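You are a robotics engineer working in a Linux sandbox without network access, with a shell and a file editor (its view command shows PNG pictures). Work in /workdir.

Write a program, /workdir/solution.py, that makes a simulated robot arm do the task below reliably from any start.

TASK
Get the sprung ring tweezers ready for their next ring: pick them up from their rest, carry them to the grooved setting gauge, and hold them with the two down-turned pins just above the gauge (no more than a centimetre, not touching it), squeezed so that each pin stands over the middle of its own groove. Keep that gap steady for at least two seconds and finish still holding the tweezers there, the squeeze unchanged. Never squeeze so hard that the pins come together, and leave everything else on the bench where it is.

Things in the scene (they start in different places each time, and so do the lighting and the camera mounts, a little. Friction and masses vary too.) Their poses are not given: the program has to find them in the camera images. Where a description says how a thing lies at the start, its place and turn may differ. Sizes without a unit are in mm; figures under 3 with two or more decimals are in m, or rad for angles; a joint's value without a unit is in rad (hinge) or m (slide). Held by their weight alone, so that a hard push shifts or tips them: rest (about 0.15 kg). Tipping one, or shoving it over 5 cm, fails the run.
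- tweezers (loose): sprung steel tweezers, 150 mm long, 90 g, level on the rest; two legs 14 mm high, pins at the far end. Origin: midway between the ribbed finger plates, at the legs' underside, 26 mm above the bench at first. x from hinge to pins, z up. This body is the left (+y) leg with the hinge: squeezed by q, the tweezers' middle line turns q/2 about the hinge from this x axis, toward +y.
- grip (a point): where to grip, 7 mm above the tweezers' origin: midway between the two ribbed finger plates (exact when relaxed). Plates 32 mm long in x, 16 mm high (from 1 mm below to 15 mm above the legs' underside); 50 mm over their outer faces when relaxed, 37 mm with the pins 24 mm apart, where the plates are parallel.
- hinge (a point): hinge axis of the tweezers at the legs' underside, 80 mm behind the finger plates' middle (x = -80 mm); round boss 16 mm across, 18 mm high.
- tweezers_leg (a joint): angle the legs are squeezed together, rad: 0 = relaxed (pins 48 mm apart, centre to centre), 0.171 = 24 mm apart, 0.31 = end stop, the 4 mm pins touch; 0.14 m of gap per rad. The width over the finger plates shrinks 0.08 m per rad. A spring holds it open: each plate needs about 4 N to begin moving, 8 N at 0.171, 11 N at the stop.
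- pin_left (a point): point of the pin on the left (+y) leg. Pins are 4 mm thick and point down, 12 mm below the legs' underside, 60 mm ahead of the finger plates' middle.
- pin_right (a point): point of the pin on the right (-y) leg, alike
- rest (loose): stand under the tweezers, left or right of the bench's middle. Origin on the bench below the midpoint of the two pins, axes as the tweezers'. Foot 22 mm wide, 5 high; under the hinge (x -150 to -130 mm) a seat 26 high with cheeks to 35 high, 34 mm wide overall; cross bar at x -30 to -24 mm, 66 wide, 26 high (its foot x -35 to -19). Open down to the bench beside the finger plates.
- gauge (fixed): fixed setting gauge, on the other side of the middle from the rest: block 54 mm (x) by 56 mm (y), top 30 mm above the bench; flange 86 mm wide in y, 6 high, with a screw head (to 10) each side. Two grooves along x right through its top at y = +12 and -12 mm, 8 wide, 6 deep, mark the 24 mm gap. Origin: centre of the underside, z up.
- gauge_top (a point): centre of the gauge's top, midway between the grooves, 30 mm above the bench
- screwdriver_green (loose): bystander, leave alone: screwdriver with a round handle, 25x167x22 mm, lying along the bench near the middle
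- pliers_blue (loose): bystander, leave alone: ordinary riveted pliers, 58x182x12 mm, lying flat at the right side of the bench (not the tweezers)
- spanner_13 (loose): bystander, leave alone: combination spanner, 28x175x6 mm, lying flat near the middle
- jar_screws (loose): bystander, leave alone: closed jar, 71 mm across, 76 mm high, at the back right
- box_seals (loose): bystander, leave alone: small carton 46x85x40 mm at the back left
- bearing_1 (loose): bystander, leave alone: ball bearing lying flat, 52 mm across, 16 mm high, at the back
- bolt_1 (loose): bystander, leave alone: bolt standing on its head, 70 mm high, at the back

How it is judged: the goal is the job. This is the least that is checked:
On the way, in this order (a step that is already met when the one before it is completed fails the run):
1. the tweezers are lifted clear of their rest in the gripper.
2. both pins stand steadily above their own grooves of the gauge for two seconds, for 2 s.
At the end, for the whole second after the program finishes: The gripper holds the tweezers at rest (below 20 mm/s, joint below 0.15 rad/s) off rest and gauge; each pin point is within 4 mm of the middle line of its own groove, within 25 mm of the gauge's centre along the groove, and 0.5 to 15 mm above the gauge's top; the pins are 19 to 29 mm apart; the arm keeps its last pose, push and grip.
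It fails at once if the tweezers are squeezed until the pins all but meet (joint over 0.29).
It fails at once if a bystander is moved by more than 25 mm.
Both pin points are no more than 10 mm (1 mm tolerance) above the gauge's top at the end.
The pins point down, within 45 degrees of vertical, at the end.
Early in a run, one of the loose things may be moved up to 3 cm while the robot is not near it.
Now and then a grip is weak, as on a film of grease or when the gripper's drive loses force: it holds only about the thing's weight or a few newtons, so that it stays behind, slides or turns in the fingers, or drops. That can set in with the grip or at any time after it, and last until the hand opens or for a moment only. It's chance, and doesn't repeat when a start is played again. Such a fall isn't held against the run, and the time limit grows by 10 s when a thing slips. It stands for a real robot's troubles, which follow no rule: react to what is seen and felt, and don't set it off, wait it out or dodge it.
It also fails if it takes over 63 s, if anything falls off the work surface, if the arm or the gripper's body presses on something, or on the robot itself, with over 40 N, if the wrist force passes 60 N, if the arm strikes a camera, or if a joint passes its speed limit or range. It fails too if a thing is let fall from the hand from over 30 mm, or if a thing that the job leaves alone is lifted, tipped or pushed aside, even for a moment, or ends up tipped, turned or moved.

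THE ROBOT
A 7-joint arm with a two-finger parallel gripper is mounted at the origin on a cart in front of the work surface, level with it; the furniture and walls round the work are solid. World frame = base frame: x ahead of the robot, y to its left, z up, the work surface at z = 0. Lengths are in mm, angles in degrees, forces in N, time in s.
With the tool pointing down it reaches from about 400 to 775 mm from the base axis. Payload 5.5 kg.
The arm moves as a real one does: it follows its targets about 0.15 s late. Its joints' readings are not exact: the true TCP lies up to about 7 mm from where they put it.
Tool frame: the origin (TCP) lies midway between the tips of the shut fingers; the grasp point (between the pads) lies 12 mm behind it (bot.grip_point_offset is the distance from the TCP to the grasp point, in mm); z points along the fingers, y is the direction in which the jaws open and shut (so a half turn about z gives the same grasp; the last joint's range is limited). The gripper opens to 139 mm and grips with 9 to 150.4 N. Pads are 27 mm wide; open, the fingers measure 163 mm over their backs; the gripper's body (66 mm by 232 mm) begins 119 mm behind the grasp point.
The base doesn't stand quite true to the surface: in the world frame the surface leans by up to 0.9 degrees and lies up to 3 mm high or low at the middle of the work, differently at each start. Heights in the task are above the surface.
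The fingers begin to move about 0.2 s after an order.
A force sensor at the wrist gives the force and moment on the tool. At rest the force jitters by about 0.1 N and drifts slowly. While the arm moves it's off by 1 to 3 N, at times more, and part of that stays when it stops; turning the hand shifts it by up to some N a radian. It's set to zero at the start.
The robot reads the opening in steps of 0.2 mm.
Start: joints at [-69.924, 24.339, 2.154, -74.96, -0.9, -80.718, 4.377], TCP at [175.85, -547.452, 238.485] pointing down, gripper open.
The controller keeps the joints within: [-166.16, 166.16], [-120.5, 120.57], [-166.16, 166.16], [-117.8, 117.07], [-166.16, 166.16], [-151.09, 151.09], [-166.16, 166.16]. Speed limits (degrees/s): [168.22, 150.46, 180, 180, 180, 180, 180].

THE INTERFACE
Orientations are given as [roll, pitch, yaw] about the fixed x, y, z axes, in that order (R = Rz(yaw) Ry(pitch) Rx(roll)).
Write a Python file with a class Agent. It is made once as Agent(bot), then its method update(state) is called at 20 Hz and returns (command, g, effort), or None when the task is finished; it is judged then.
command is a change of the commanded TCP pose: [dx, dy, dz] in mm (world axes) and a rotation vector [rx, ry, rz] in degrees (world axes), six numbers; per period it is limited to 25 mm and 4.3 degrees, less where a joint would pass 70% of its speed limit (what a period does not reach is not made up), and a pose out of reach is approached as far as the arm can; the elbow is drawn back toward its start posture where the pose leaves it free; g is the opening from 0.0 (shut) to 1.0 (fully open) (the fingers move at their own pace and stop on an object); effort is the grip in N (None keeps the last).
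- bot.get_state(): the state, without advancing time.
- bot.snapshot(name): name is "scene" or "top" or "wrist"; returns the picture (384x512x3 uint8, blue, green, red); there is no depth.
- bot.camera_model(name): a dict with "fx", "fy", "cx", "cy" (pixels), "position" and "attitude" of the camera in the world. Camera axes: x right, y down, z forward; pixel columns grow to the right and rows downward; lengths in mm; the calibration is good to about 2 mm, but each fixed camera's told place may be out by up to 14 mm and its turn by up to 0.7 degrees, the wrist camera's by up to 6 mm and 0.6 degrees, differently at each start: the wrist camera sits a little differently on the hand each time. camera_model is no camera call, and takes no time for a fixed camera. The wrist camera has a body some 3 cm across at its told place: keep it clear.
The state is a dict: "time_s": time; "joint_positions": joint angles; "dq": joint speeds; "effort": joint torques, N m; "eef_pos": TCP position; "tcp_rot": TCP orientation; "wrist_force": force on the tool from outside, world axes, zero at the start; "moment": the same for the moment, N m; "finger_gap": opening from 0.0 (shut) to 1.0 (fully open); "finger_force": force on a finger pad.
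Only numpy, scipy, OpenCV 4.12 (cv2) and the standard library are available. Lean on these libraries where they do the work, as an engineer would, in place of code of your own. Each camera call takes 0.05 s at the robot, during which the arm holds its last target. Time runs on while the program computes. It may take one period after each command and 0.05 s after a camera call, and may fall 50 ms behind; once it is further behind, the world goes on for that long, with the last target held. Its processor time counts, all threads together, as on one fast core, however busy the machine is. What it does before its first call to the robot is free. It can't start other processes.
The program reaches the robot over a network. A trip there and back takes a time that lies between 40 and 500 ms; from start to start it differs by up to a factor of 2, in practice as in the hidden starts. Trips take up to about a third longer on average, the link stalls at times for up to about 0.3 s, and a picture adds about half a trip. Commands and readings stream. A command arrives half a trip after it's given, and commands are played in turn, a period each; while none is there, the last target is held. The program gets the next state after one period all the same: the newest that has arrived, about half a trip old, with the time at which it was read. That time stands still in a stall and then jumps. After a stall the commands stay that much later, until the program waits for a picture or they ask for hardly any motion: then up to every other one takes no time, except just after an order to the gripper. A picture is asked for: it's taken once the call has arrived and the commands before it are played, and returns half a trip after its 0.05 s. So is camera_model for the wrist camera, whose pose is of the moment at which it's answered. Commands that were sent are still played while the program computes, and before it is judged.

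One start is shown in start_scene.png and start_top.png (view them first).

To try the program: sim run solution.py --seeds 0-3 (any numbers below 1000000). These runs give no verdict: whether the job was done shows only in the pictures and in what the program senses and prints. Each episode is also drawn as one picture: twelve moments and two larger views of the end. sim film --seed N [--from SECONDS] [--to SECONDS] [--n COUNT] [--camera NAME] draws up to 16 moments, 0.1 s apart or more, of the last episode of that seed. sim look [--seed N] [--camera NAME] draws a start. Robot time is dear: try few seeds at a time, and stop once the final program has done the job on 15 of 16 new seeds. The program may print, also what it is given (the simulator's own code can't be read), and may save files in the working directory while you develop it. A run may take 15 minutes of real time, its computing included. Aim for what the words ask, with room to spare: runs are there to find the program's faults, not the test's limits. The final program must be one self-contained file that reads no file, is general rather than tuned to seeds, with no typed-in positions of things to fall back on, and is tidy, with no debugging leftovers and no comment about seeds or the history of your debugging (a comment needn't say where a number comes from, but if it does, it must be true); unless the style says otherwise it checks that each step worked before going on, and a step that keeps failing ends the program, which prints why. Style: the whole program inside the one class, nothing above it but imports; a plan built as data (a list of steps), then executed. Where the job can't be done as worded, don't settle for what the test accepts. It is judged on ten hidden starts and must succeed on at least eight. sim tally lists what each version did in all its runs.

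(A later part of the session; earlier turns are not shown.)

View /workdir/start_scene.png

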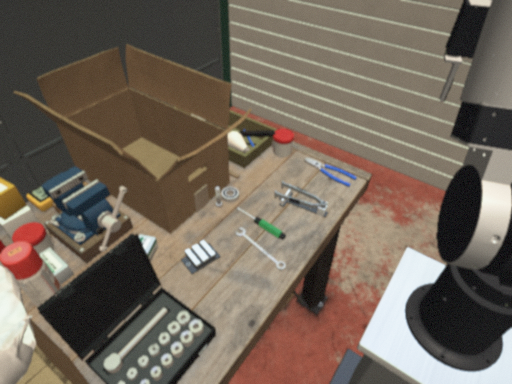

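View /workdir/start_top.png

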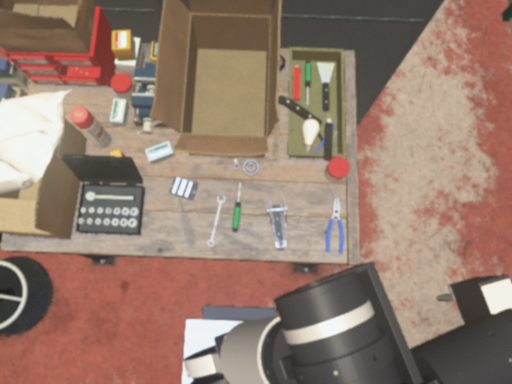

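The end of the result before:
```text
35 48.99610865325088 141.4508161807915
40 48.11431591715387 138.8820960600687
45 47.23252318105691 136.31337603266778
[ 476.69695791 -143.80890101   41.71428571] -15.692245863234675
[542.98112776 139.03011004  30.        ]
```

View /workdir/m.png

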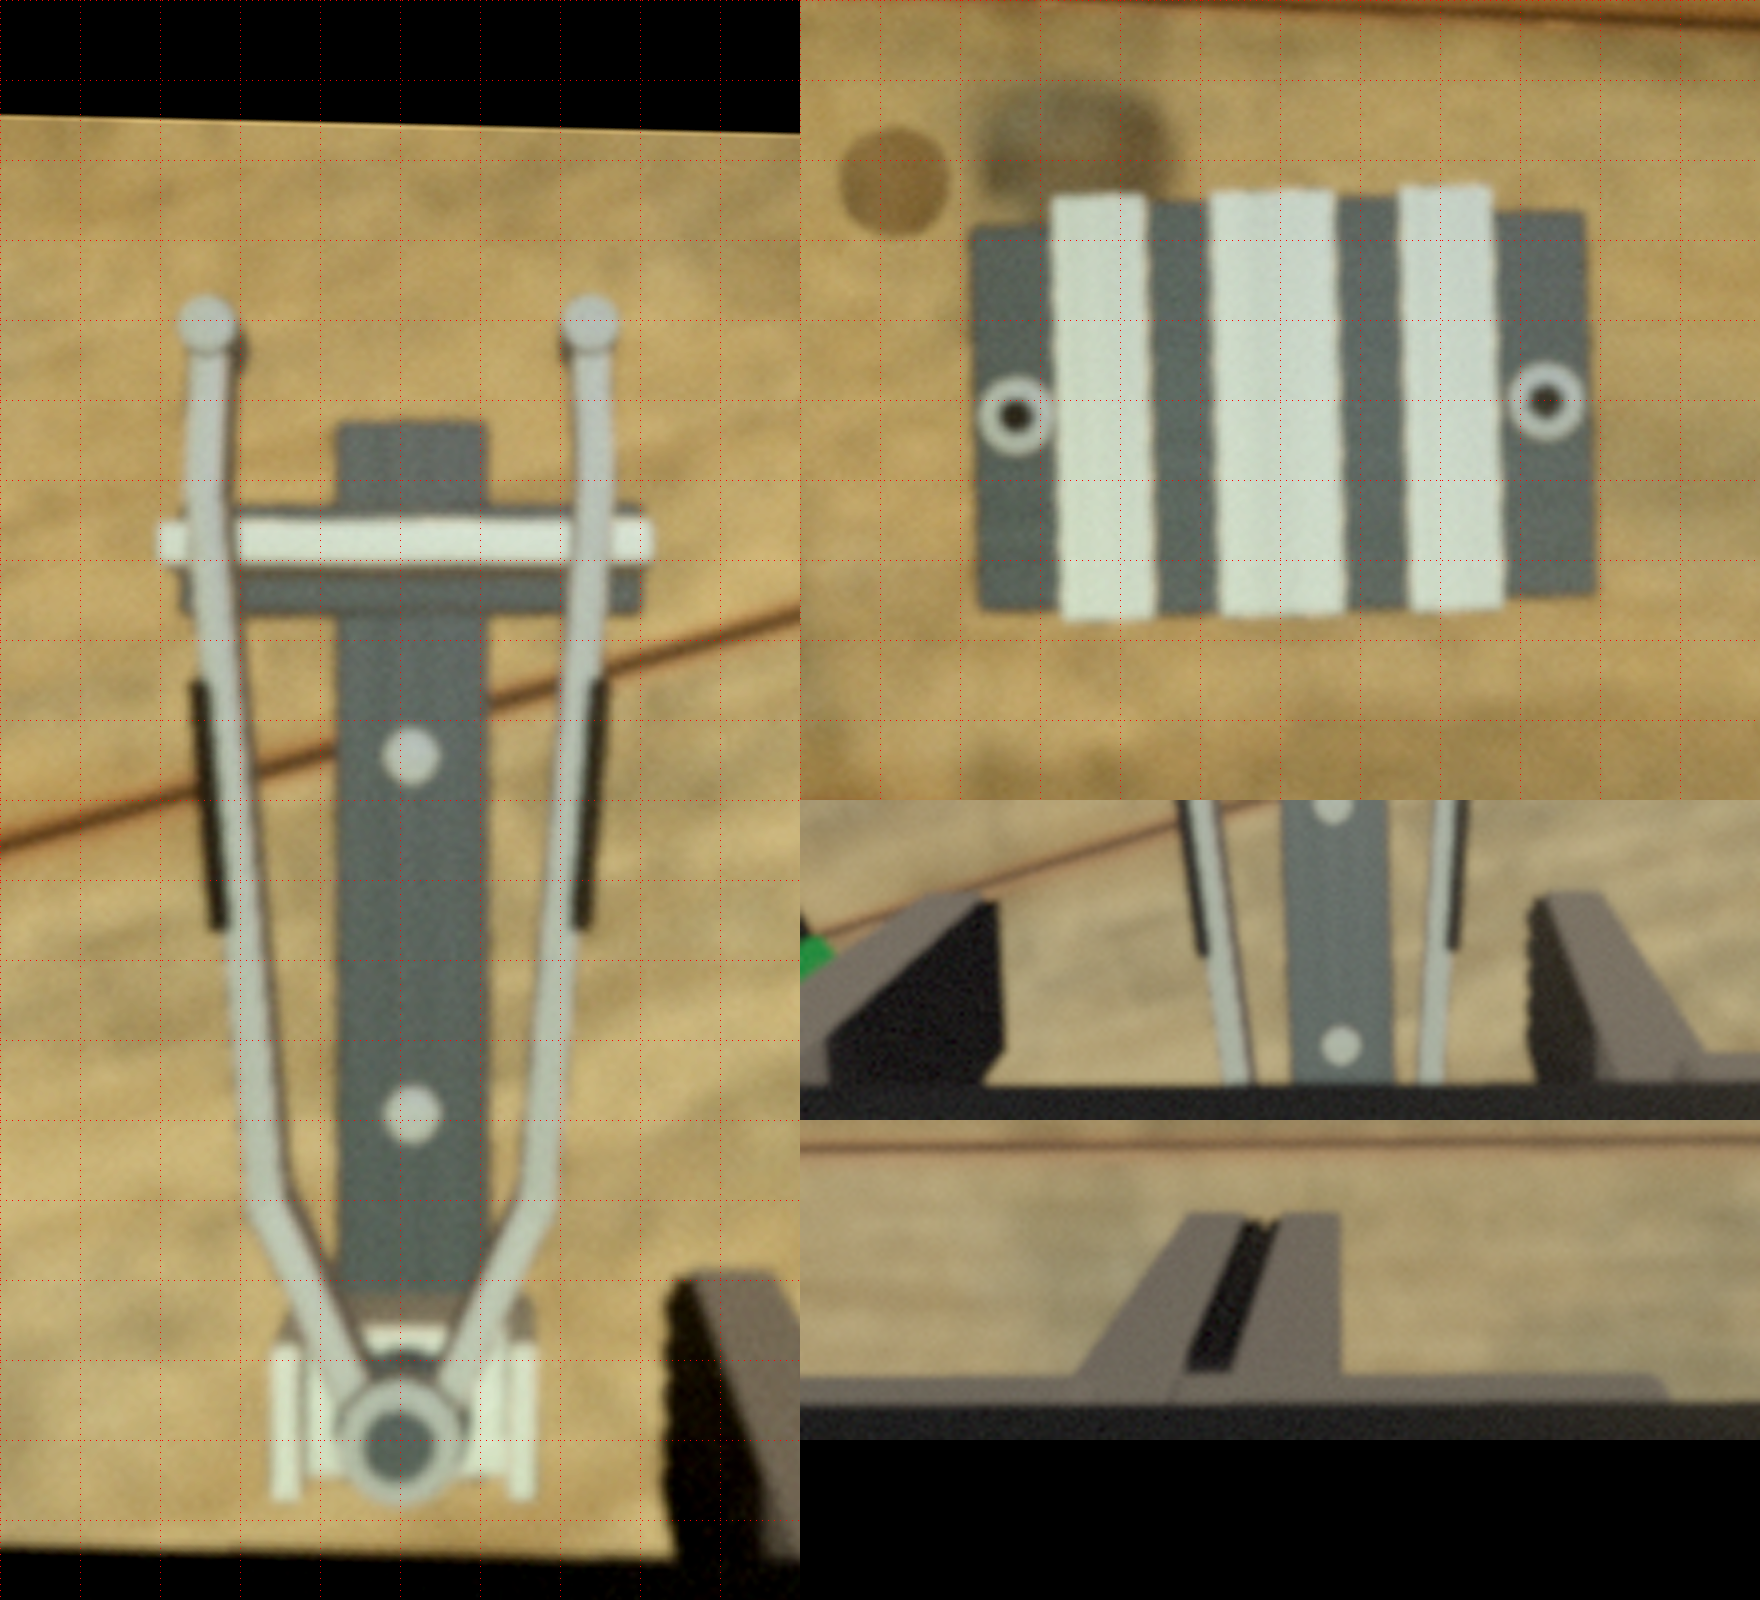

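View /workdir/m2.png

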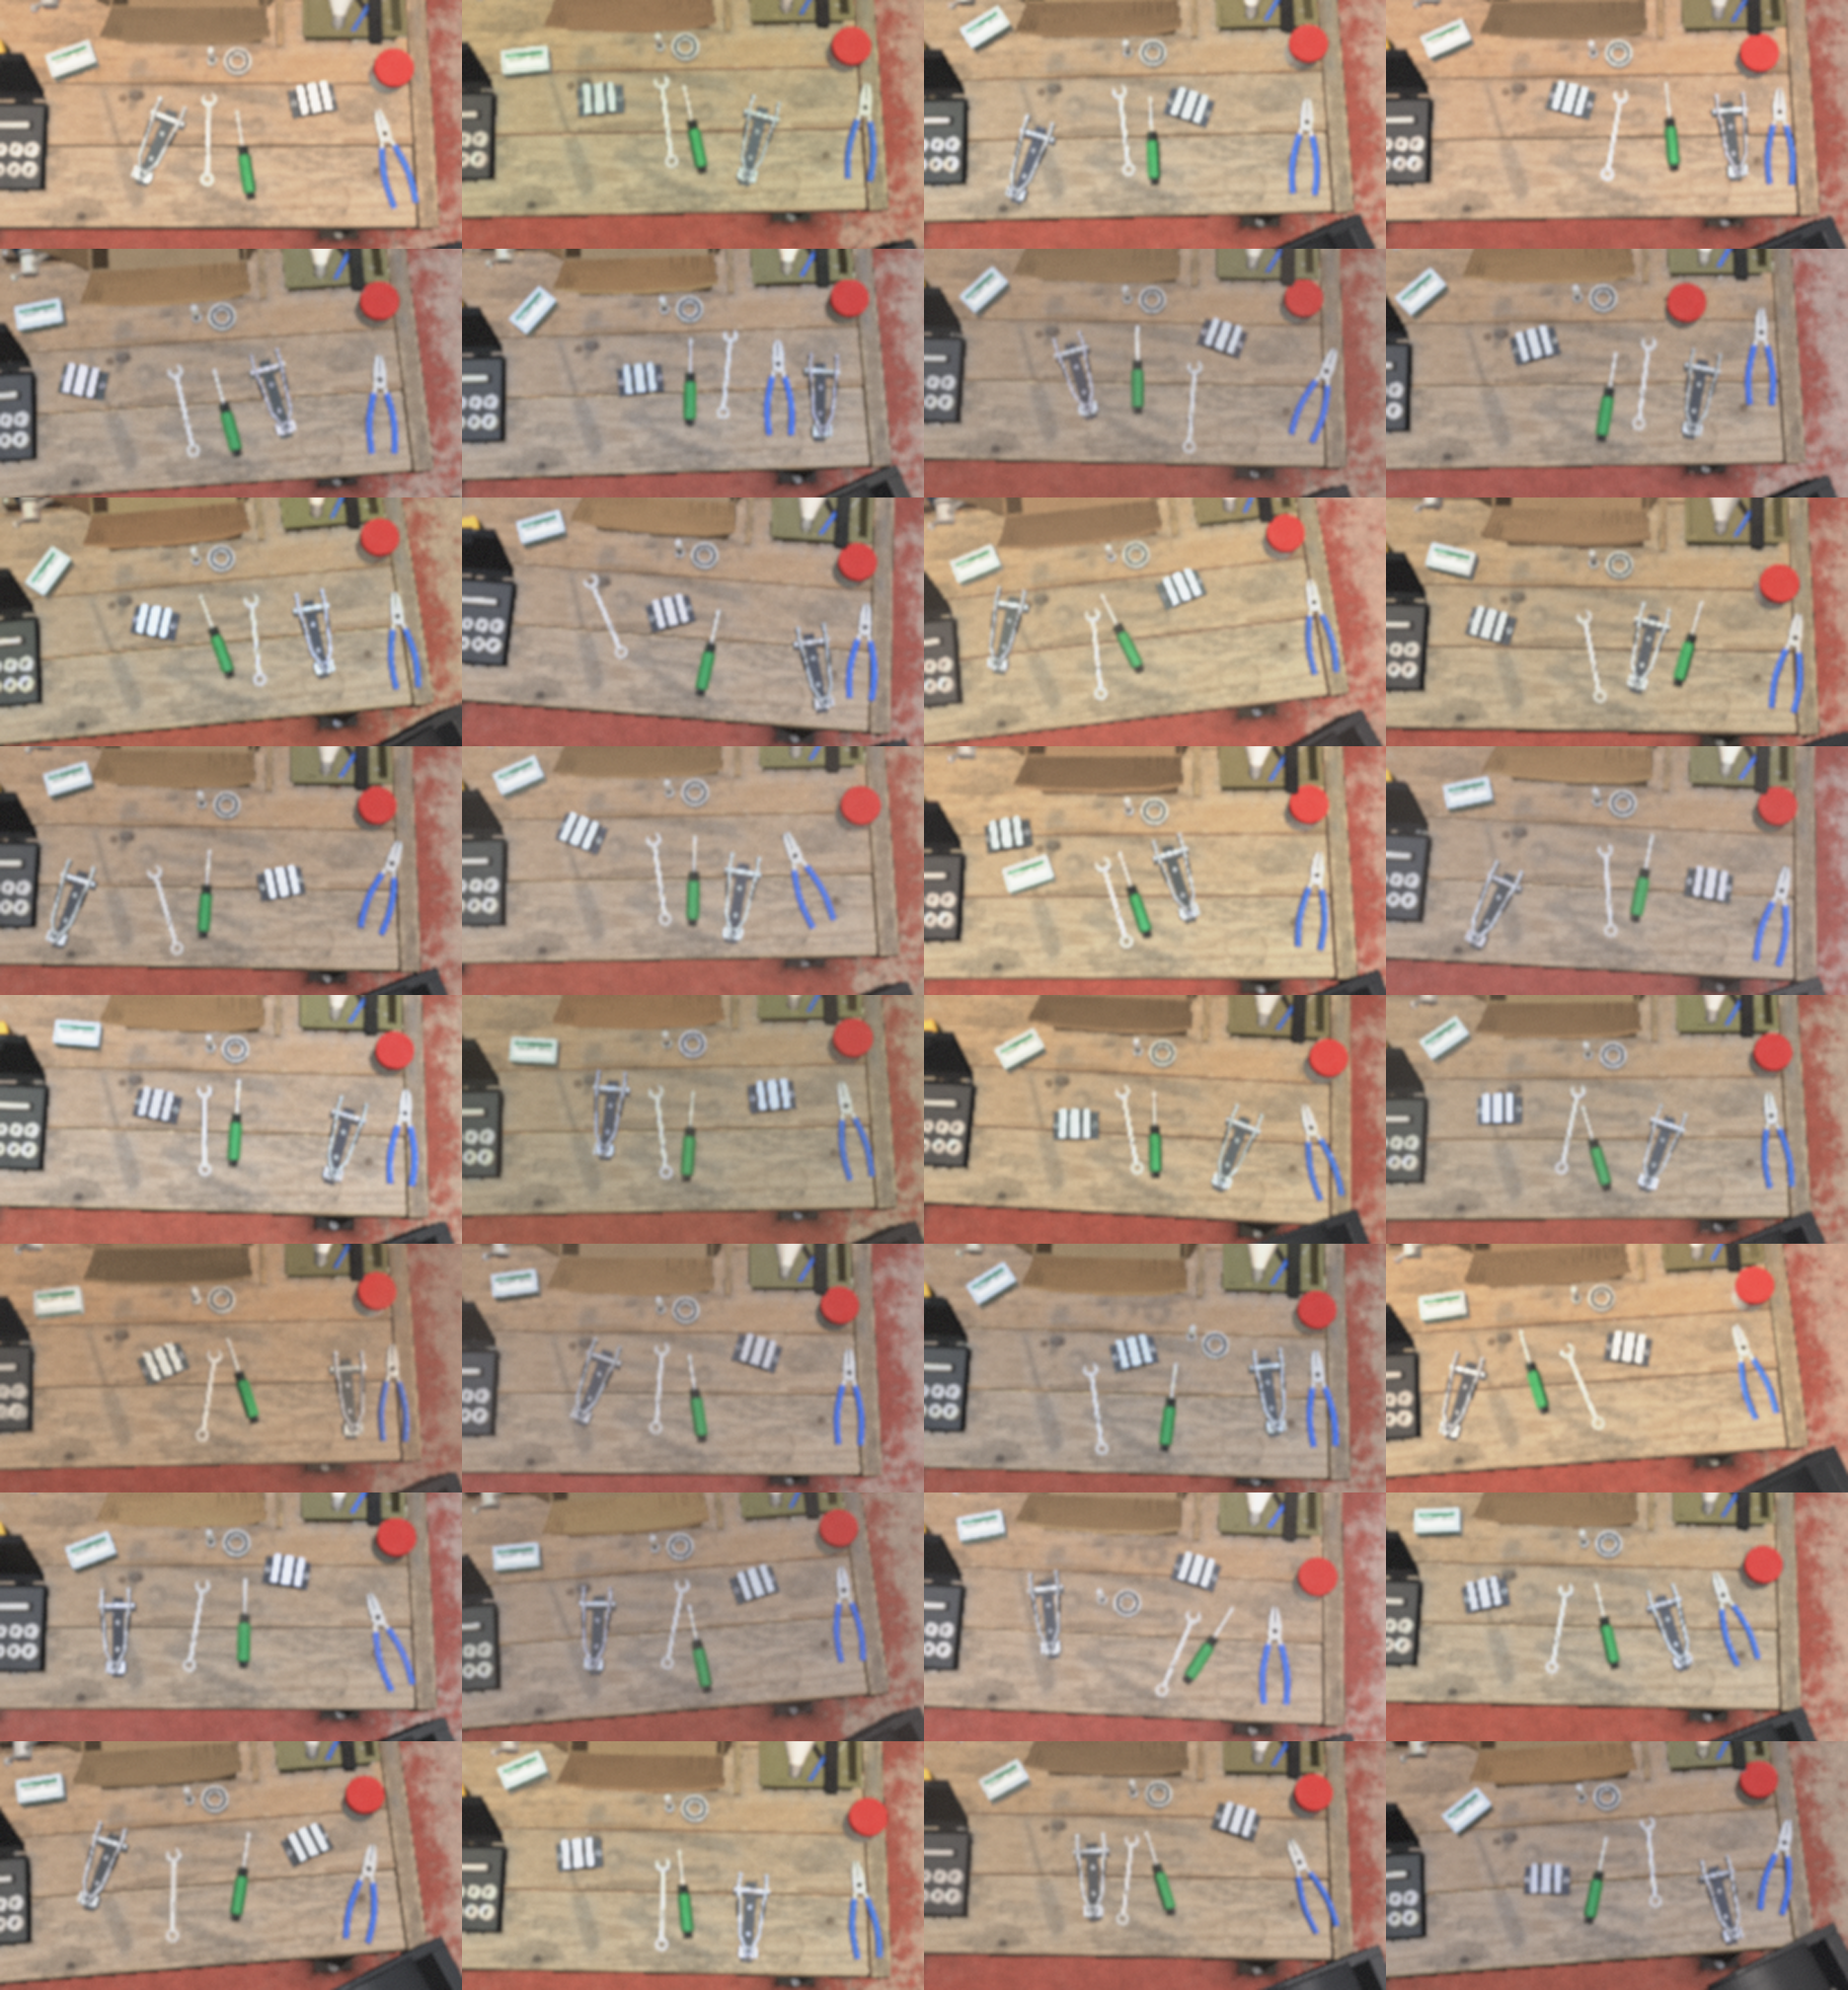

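```bash
cd /workdir; cat > vis.py <<'E'
import cv2
import numpy as np
from scipy.spatial.transform import Rotation
from scipy.special import expit


class V:
    # grey level of each surface, relative to the tweezers' steel
    STEEL, STEEL_SIDE, BLACK, BRIGHT, BRIGHT_SIDE, DARK, DARK_SIDE, GROOVE, FINGER = range(9)
    GREY = np.array([1.0, 0.6, 0.22, 1.15, 0.65, 0.6, 0.45, 0.6, 0.62])
    STEEL_OVER_WOOD = np.array([1.42, 1.14, 1.02])
    SH = dict(w=2.25,y=14.4,xk=30.5,xf=120.5,xr=4.,yr=4.,pin=140.,head=3.6,hz=15.,plate=80.,pin_in=16.3,cap=4.2,capz=18.5,
              sx=36.,sr=5.,sh=2.2,fx=27.,foot=-8.,rs1=-52.,rs2=-102.,rsr=4.,cheek=13.,ro=0.,
              fa=14.,ft=12.,fb=14.5,pt=2.5,pz=0.,fa2=14.,blur=0.9)

    @staticmethod
    def pose(p=(0, 0, 0), rpy=(0, 0, 0)):
        T = np.eye(4)
        T[:3, :3] = Rotation.from_euler("xyz", rpy, degrees=True).as_matrix()
        T[:3, 3] = p
        return T

    @staticmethod
    def apply(T, pts):
        return np.asarray(pts, float) @ T[:3, :3].T + T[:3, 3]

    @staticmethod
    def prism(outline, z0, z1, side, top):
        ring = np.asarray(outline, float)
        z = np.repeat([z1, z0], len(ring))
        return np.column_stack([np.vstack([ring, ring]), z]), side, top

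    def box(self, x0, x1, y0, y1, *rest):
        return self.prism([(x0, y0), (x1, y0), (x1, y1), (x0, y1)], *rest)

    def disc(self, x, y, r, *rest):
        a = np.arange(12) * np.pi / 6
        return self.prism(np.column_stack([x + r * np.cos(a), y + r * np.sin(a)]), *rest)

    def placed(self, T, solids):
        return [(self.apply(T, v), side, top) for v, side, top in solids]

    def tweezers(self, q=0.0):
        s=self.SH
        steel = self.STEEL_SIDE, self.STEEL
        w,y=s['w'],s['y']
        spine = [(s['xr'], s['yr']), (s['xk'], y), (s['xf'], y), (s['pin'], 12)]
        leg = [self.disc(s['pin'],12,2,-12,0,self.STEEL_SIDE,None)]
        leg += [self.box(s['plate']-16, s['plate']+16, s['pin_in'], 18.5, -1, 15, self.BLACK, None)]
        for (x0, y0), (x1, y1) in zip(spine, spine[1:]):
            leg.append(self.prism([(x0-.5, y0 - w), (x1+.5, y1 - w), (x1+.5, y1 + w), (x0-.5, y0 + w)], 0, 14, *steel))
        leg += [self.box(s['plate']-16, s['plate']+16, s['pin_in'], 18.5, 14, 15, self.BLACK, None)]
        leg.append(self.disc(s['pin'], 12, s['head'], 0, s['hz'], *steel))
        T = self.pose((-80, 0, 0), (0, 0, np.degrees(0.171 - q) / 2))
        left = self.placed(T, leg)
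        right = self.placed(np.diag([1, -1, 1, 1]), left)
        return left + right + [self.disc(-80, 0, 8, 0, 18, *steel),
                               self.disc(-80, 0, s['cap'], 18, s['capz'], None, self.DARK)]

    def rest(self):
        s=self.SH
        dark, bright = (self.DARK_SIDE, self.DARK), (self.BRIGHT_SIDE, self.BRIGHT)
        solids = [self.box(-150, s['foot'], -11, 11, 0, 5, *dark), self.box(-35, -19, -33, 33, 0, 5, *dark),
                  self.disc(s['rs1'], 0, s['rsr'], 5, 6, None, self.STEEL), self.disc(s['rs2'], 0, s['rsr'], 5, 6, None, self.STEEL),
                  self.box(-30, -24, -33, 33, 5, 26, *bright), self.box(-150, -130, -17, 17, 0, 26, *bright),
                  self.box(-150, -130, s['cheek'], 17, 26, 35, *bright), self.box(-150, -130, -17, -s['cheek'], 26, 35, *bright)]
        return self.placed(self.pose((60+s['ro'], 0, -26)), solids)

    def gauge(self):
        s=self.SH
        solids = [self.box(-s['fx'], s['fx'], -43, 43, -30, -24, self.DARK_SIDE, self.DARK)]
        for y in (-s['sx'], s['sx']):
            solids += [self.disc(0, y, s['sr'], -24, -20, self.STEEL_SIDE, self.STEEL),
                       self.disc(0, y, s['sh'], -20, -20, None, self.BLACK)]
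        solids.append(self.box(-27, 27, -28, 28, -24, -6, self.DARK_SIDE, self.GROOVE))
        return solids + [self.box(-27, 27, y0, y1, -6, 0, self.BRIGHT_SIDE, self.BRIGHT)
                         for y0, y1 in ((-28, -16), (-8, 8), (16, 28))]

    def fingers(self, gap):
        s=self.SH
        solids = []
        for sign in (1, -1):
            y, p = gap / 2, s['pt']
            face = np.array([(s['fa'], y + p, 0), (s['fa'], y + s['ft'], 0), (s['fa2'], y + s['fb'], -75), (s['fa2'], y + p, -75)])
            body = np.vstack([face, face * (-1, 1, 1)]) * (1, sign, 1)
            pad = self.box(-13.5, 13.5, sign * y, sign * (y + p), -75, s['pz'], self.BLACK, None)
            solids += [(body, self.FINGER, None), pad, (body, None, self.FINGER)]
        return solids

    @staticmethod
    def project(K, pts):
        return pts[:, :2] / np.maximum(pts[:, 2:], 20) * np.diag(K)[:2] + K[:2, 2]

    def paint(self, canvas, K, solids, palette, blur):
        """Draw solids given in the camera frame, in order, with soft edges."""
        size = np.array(canvas.shape[1::-1])
        for verts, side, top in solids:
            uv = self.project(K, verts).astype(np.float32)
            for pts, surface in ((uv, side), (uv[:len(uv) // 2], top)):
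                if surface is None:
                    continue
                u0, v0 = np.maximum(pts.min(0) - 3 * blur, 0).astype(int)
                u1, v1 = np.minimum(pts.max(0) + 3 * blur + 2, size).astype(int)
                hull = cv2.convexHull(pts)[:, 0]
                if u1 <= u0 or v1 <= v0 or len(hull) < 3:
                    continue
                edge = np.roll(hull, -1, 0) - hull
                edge /= np.hypot(*edge.T)[:, None] + 1e-6
                du = (hull[:, :1] - np.arange(u0, u1, dtype=np.float32)) * edge[:, 1:]
                dv = (np.arange(v0, v1, dtype=np.float32) - hull[:, 1:]) * edge[:, :1]
                inside = (du[:, None, :] + dv[:, :, None]).min(0)
                patch = canvas[v0:v1, u0:u1]
                patch += expit(inside * np.float32(1.7 / blur))[..., None] * (palette[surface] - patch)
        return canvas

    def palette(self, wood):
        return np.minimum(np.outer(self.GREY, wood * self.STEEL_OVER_WOOD), 250).astype(np.float32)

    def cover(self, shape, K, solids, margin):
        mask = np.zeros(shape[:2], np.uint8)
        for verts, _, _ in solids:
            cv2.fillConvexPoly(mask, cv2.convexHull(self.project(K, verts).round().astype(np.int32)), 1)
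        return cv2.dilate(mask, cv2.getStructuringElement(cv2.MORPH_ELLIPSE, (2 * margin + 1,) * 2)) > 0

    def search(self, image, K, cam, solids, area, z, yaws, step):
        """Best match of the solids seen from above, in the picture laid flat on the plane at height z."""
        (x0, x1), (y0, y1) = area
        reach = int(max(np.hypot(*v[:, :2].T).max() for v, _, _ in solids) / step) + 4
        xs = np.arange(x0 - reach * step, x1 + reach * step, step)
        ys = np.arange(y0 - reach * step, y1 + reach * step, step)
        X, Y = np.meshgrid(xs, ys)
        uv = self.project(K, self.apply(np.linalg.inv(cam), np.column_stack([X.ravel(), Y.ravel(), np.full(X.size, z)])))
        uv = uv.reshape(*X.shape, 2).astype(np.float32)
        flat = cv2.remap(image.astype(np.float32), uv, None, cv2.INTER_LINEAR, borderValue=(-1,) * 3)
        seen = flat.min(2) > 0
        wood = np.median(flat[reach:-reach, reach:-reach][seen[reach:-reach, reach:-reach]], 0)
        flat[~seen] = wood
        plan = np.array([[1e5 / step, 0, reach], [0, 1e5 / step, reach], [0, 0, 1]])
        solids = self.placed(self.pose((0, 0, 1e5)), solids)
        shape = (2 * reach + 1, 2 * reach + 1, 3)
        template = self.paint(np.full(shape, wood, np.float32), plan, solids, self.palette(wood), 0.9) - wood
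        mask = self.cover(shape, plan, solids, 3).astype(np.float32)
        flat -= wood
        energy = (flat ** 2).sum(2) + 20
        best = -1, None
        for yaw in yaws:
            turn = cv2.getRotationMatrix2D((reach, reach), -float(yaw), 1)
            t, m = (cv2.warpAffine(a, turn, shape[:2]) for a in (template, mask))
            score = cv2.matchTemplate(flat, t, cv2.TM_CCORR) / np.sqrt(cv2.matchTemplate(energy, m, cv2.TM_CCORR) * (t ** 2).sum())
            _, peak, _, (i, j) = cv2.minMaxLoc(score)
            if peak > best[0]:
                best = peak, (xs[i + reach], ys[j + reach], yaw)
        return best

    def fit(self, image, K, hidden, scene, sigma, levels=(2, 1), start=None):
        """Adjust scene(x) until its drawing matches the picture; x is zero-mean with the spread sigma."""
        sigma = np.asarray(sigma, float)
        x = np.zeros(len(sigma)) if start is None else np.array(start, float)
        n = len(self.GREY)
        for scale in levels:
            u, v, w, h = cv2.boundingRect((self.cover(image.shape, K, scene(x), 10 * scale) & ~hidden).astype(np.uint8))
            if min(w, h) < 8 * scale:
                return x, 0.0
            Ks = K - [[0, 0, u], [0, 0, v], [0, 0, 0]]
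            Ks[:2] /= scale
            blur = self.SH['blur'] if scale == 1 else 1.1
            picture = image[v:v + h, u:u + w].astype(np.float32)
            if scale > 1:
                picture = cv2.GaussianBlur(picture, (0, 0), scale)[::scale, ::scale]
            visible = ~hidden[v:v + h:scale, u:u + w:scale]
            for it in range(8):
                solids = scene(x)
                near = self.cover(picture.shape, Ks, solids, 3)
                free = (~near & visible).astype(np.float32)[..., None]
                wood = np.median(picture[free[..., 0] > 0], 0)
                ground = (cv2.GaussianBlur(picture * free, (0, 0), 2.5) + 1e-3 * wood) / (cv2.GaussianBlur(free, (0, 0), 2.5)[..., None] + 1e-3)
                use = near & visible
                share = self.paint(np.zeros((*use.shape, n), np.float32), Ks, solids, np.eye(n, dtype=np.float32), blur)[use]
                target = picture[use] - (1 - share.sum(1, keepdims=True)) * ground[use]
                stiff = 100 if scale > 1 else 3
                colours = np.linalg.solve(share.T @ share + stiff * np.eye(n), share.T @ target + stiff * self.palette(wood)).astype(np.float32)
                error = target - share @ colours
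                drawn = picture[use] - error
                if it % 2 == 0:
                    steps = np.minimum(sigma, 0.2)
                    J = np.stack([(self.paint(ground.copy(), Ks, scene(x + d), colours, blur)[use] - drawn).ravel() / d.sum() for d in np.diag(steps)], 1)
                weight = np.repeat(1 / (1 + (error ** 2).mean(1) / (10 * scale) ** 2), 3) / 30 ** 2
                H = J.T @ (J * weight[:, None]) + np.diag(sigma ** -2)
                dx = np.linalg.solve(H, J.T @ (weight * error.ravel()) - x / sigma ** 2)
                x += dx
                if np.abs(dx).max() < 0.06 * scale ** 2:
                    break
        self.dbg = picture, use, drawn, error, np.sqrt(np.diag(np.linalg.inv(H)))
        return x, 1 - (error ** 2).sum() / ((picture[use] - ground[use]) ** 2).sum()
E
cat > dv.py <<'E'
import pickle,time,cv2,numpy as np
from vis import V
np.set_printoptions(precision=2,suppress=True,linewidth=200)
v=V(); inv=np.linalg.inv
def cam(m): return np.array([[m['fx'],0,m['cx']],[0,m['fy'],m['cy']],[0,0,1]]),v.pose(m['position'],m['attitude'])
def tool(st): return v.pose(st['eef_pos'],st['tcp_rot'])
def dbg(v,f=3):
    p,use,d,e,s=v.dbg; a=p.copy();a[use]=d;b=p*0+128;b[use]=128+3*e
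    return cv2.resize(np.clip(np.hstack([p,a,b]),0,255).astype('u1'),None,fx=f,fy=f,interpolation=cv2.INTER_NEAREST)
def sheet(I,W=2000,fn='m.png'):
    o=np.zeros((6000,W,3),'u1');x=y=h=0
    for i in I:
        i=i[:,:W]
        if x+i.shape[1]>W: x=0;y+=h;h=0
        o[y:y+i.shape[0],x:x+i.shape[1]]=i;x+=i.shape[1]+5;h=max(h,i.shape[0]+5)
    cv2.imwrite(fn,o[:y+h])
E
cat > t3.py <<'E'
from dv import *
cv2.setNumThreads(1)
S,L=pickle.load(open('d/p1.pkl','rb'))
K,C=cam(S[0][2]);t=time.process_time()
a=v.search(S[0][1],K,C,v.rest()+v.tweezers(),((380,620),(-350,350)),25,range(-40,41,5),3);print(a,time.process_time()-t)
g=v.search(S[0][1],K,C,v.gauge(),((400,650),(-350,350)),25,range(-40,41,5),3);print(g,time.process_time()-t)
I=[]
for i in (2,3,4,5,6):
    _,im,m,st=S[i];K,C=cam(m);T=tool(st);gap=st['finger_gap']*139
    M=inv(C)@T
    hid=np.zeros(im.shape[:2],bool);hid[246:]=1
    t=time.process_time()
    if gap>10:
        x,q=v.fit(im,K,hid,lambda x:v.placed(M@v.pose(x),v.fingers(gap)),[5,5,5],(4,2,1));print('fing',x,q,time.process_time()-t);I.append(dbg(v,2))
    hid[250:]=1;hid|=v.cover(im.shape,K,v.placed(M@v.pose(x),v.fingers(gap)),4);hid[246:255]=v.cover(im.shape,K,v.placed(M@v.pose(x),v.fingers(gap)),4)[246:255]
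    im2=im.copy();im2[hid]=0
    t=time.process_time()
    if i<5:
        x0,y0,yaw=a[1];b=v.search(im2,K,C,v.rest()+v.tweezers(),((x0-45,x0+45),(y0-45,y0+45)),35,np.arange(yaw-9,yaw+10,3),1.5);print(b,time.process_time()-t)
        P=v.pose((*b[1][:2],26),(0,0,b[1][2]));tw=v.tweezers();rs=v.rest()
        y,q=v.fit(im,K,hid,lambda x:v.placed(inv(C)@P@v.pose(x[:3],x[3:6]),rs+tw),[10,10,10,1,1,5])
    else:
        x0,y0,yaw=g[1];b=v.search(im2,K,C,v.gauge(),((x0-45,x0+45),(y0-45,y0+45)),30,np.arange(yaw-9,yaw+10,3),1.5);print(b,time.process_time()-t)
        P=v.pose((*b[1][:2],30),(0,0,b[1][2]));rs=v.gauge()
        y,q=v.fit(im,K,hid,lambda x:v.placed(inv(C)@P@v.pose(x[:3],x[3:6]),rs),[10,10,10,1,1,5])
    print(i,(P@v.pose(y[:3]))[:3,3],y[3:]+[0,0,b[1][2]],q,v.dbg[4],time.process_time()-t);I.append(dbg(v))
sheet(I)
E
OMP_NUM_THREADS=1 python3 t3.py
```

View /workdir/m.png

```text
(0.8072425127029419, (np.int64(470), np.int64(-134), -15)) 0.227352141
(0.8859497308731079, (np.int64(541), np.int64(151), 5)) 0.37815961099999995
Traceback (most recent call last):
  File "/workdir/t3.py", line 14, in <module>
    x,q=v.fit(im,K,hid,lambda x:v.placed(M@v.pose(x),v.fingers(gap)),[5,5,5],(4,2,1));print('fing',x,q,time.process_time()-t);I.append(dbg(v,2))
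        ~~~~~^^^^^^^^^^^^^^^^^^^^^^^^^^^^^^^^^^^^^^^^^^^^^^^^^^^^^^^^^^^^^^^^^^^^^^^^
  File "/workdir/vis.py", line 188, in fit
    H = J.T @ (J * weight[:, None]) + np.diag(sigma ** -2)
               ~~^~~~~~~~~~~~~~~~~
ValueError: operands could not be broadcast together with shapes (1266,3) (1227,1)
```

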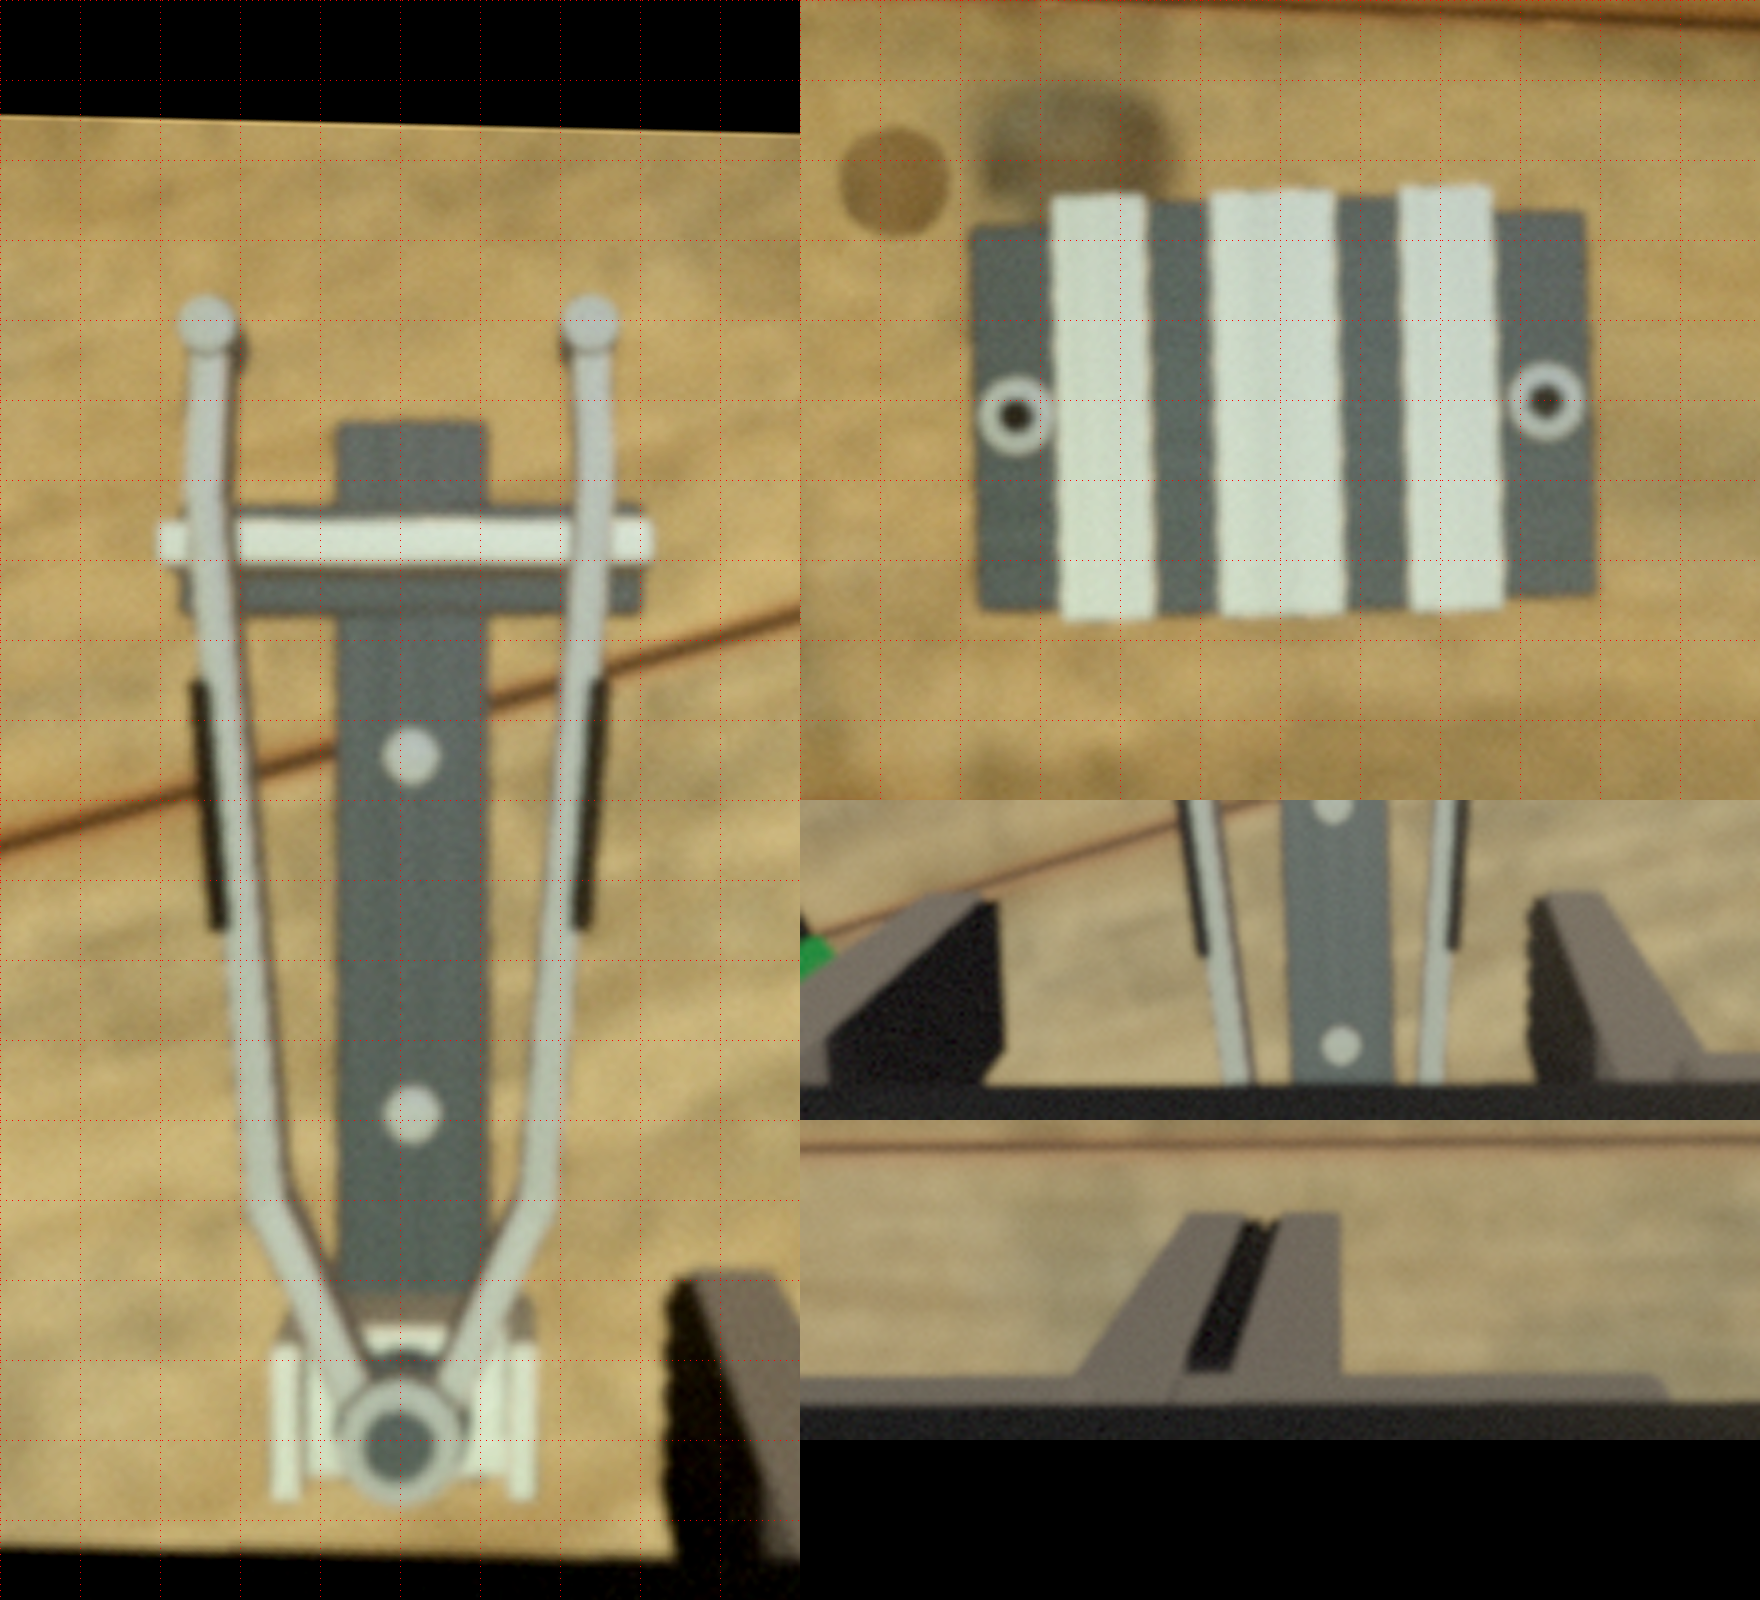

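```bash
cd /workdir; python3 - <<'E'
s=open('vis.py').read()
s=s.replace("""                    J = np.stack([(self.paint(ground.copy(), Ks, scene(x + d), colours, blur)[use] - drawn).ravel() / d.sum() for d in np.diag(steps)], 1)
""","""                    base = self.paint(ground.copy(), Ks, solids, colours, blur)
                    slopes = np.stack([(self.paint(ground.copy(), Ks, scene(x + d), colours, blur) - base) / d.sum() for d in np.diag(steps)], -1)
                J = slopes[use].reshape(-1, len(x))
""")
open('vis.py','w').write(s)
E
OMP_NUM_THREADS=1 python3 t3.py
```

View /workdir/m.png

```text
(0.8072425127029419, (np.int64(470), np.int64(-134), -15)) 0.20831411
(0.8859497308731079, (np.int64(541), np.int64(151), 5)) 0.37977716000000006
fing [-3.06 -3.4  -4.23] 0.9767818 0.16636589999999996
(0.8400923013687134, (np.float64(476.0), np.float64(-143.0), np.int64(-15))) 0.07540684000000009
2 [ 476.54 -142.69   24.96] [  0.02   1.88 -15.39] 0.9344335 [0.03 0.03 0.2  0.09 0.16 0.03] 0.50232677
fing [-3.12 -3.41 -3.96] 0.9832731 0.13307830999999992
(0.7962996363639832, (np.float64(476.0), np.float64(-143.0), np.int64(-15))) 0.06810973999999992
3 [ 477.6  -144.01   25.83] [  0.03   1.82 -15.46] 0.924155 [0.02 0.02 0.11 0.06 0.11 0.02] 0.58277555
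fing [-3.01 -3.34 -3.81] 0.9797106 0.12248415000000001
(0.693623423576355, (np.float64(479.0), np.float64(-144.5), np.int64(-15))) 0.07761550999999978
4 [ 477.34 -143.61   24.21] [ -0.     1.77 -15.43] 0.93228185 [0.03 0.02 0.18 0.07 0.13 0.03] 0.5247918399999998
fing [-3.27 -3.35 -3.92] 0.9866654 0.1362815089999998
(0.875456690788269, (np.float64(542.5), np.float64(140.5), np.int64(5))) 0.04948658100000003
5 [542.15 140.07  26.67] [0.24 1.26 4.66] 0.99285275 [0.04 0.02 0.17 0.09 0.17 0.04] 0.30656217099999994
(0.8668891191482544, (np.float64(542.5), np.float64(139.0), np.int64(5))) 0.046185739999999864
6 [542.73 139.52  26.83] [0.27 1.28 4.59] 0.9927758 [0.04 0.01 0.13 0.07 0.14 0.03] 0.30444408099999976
```

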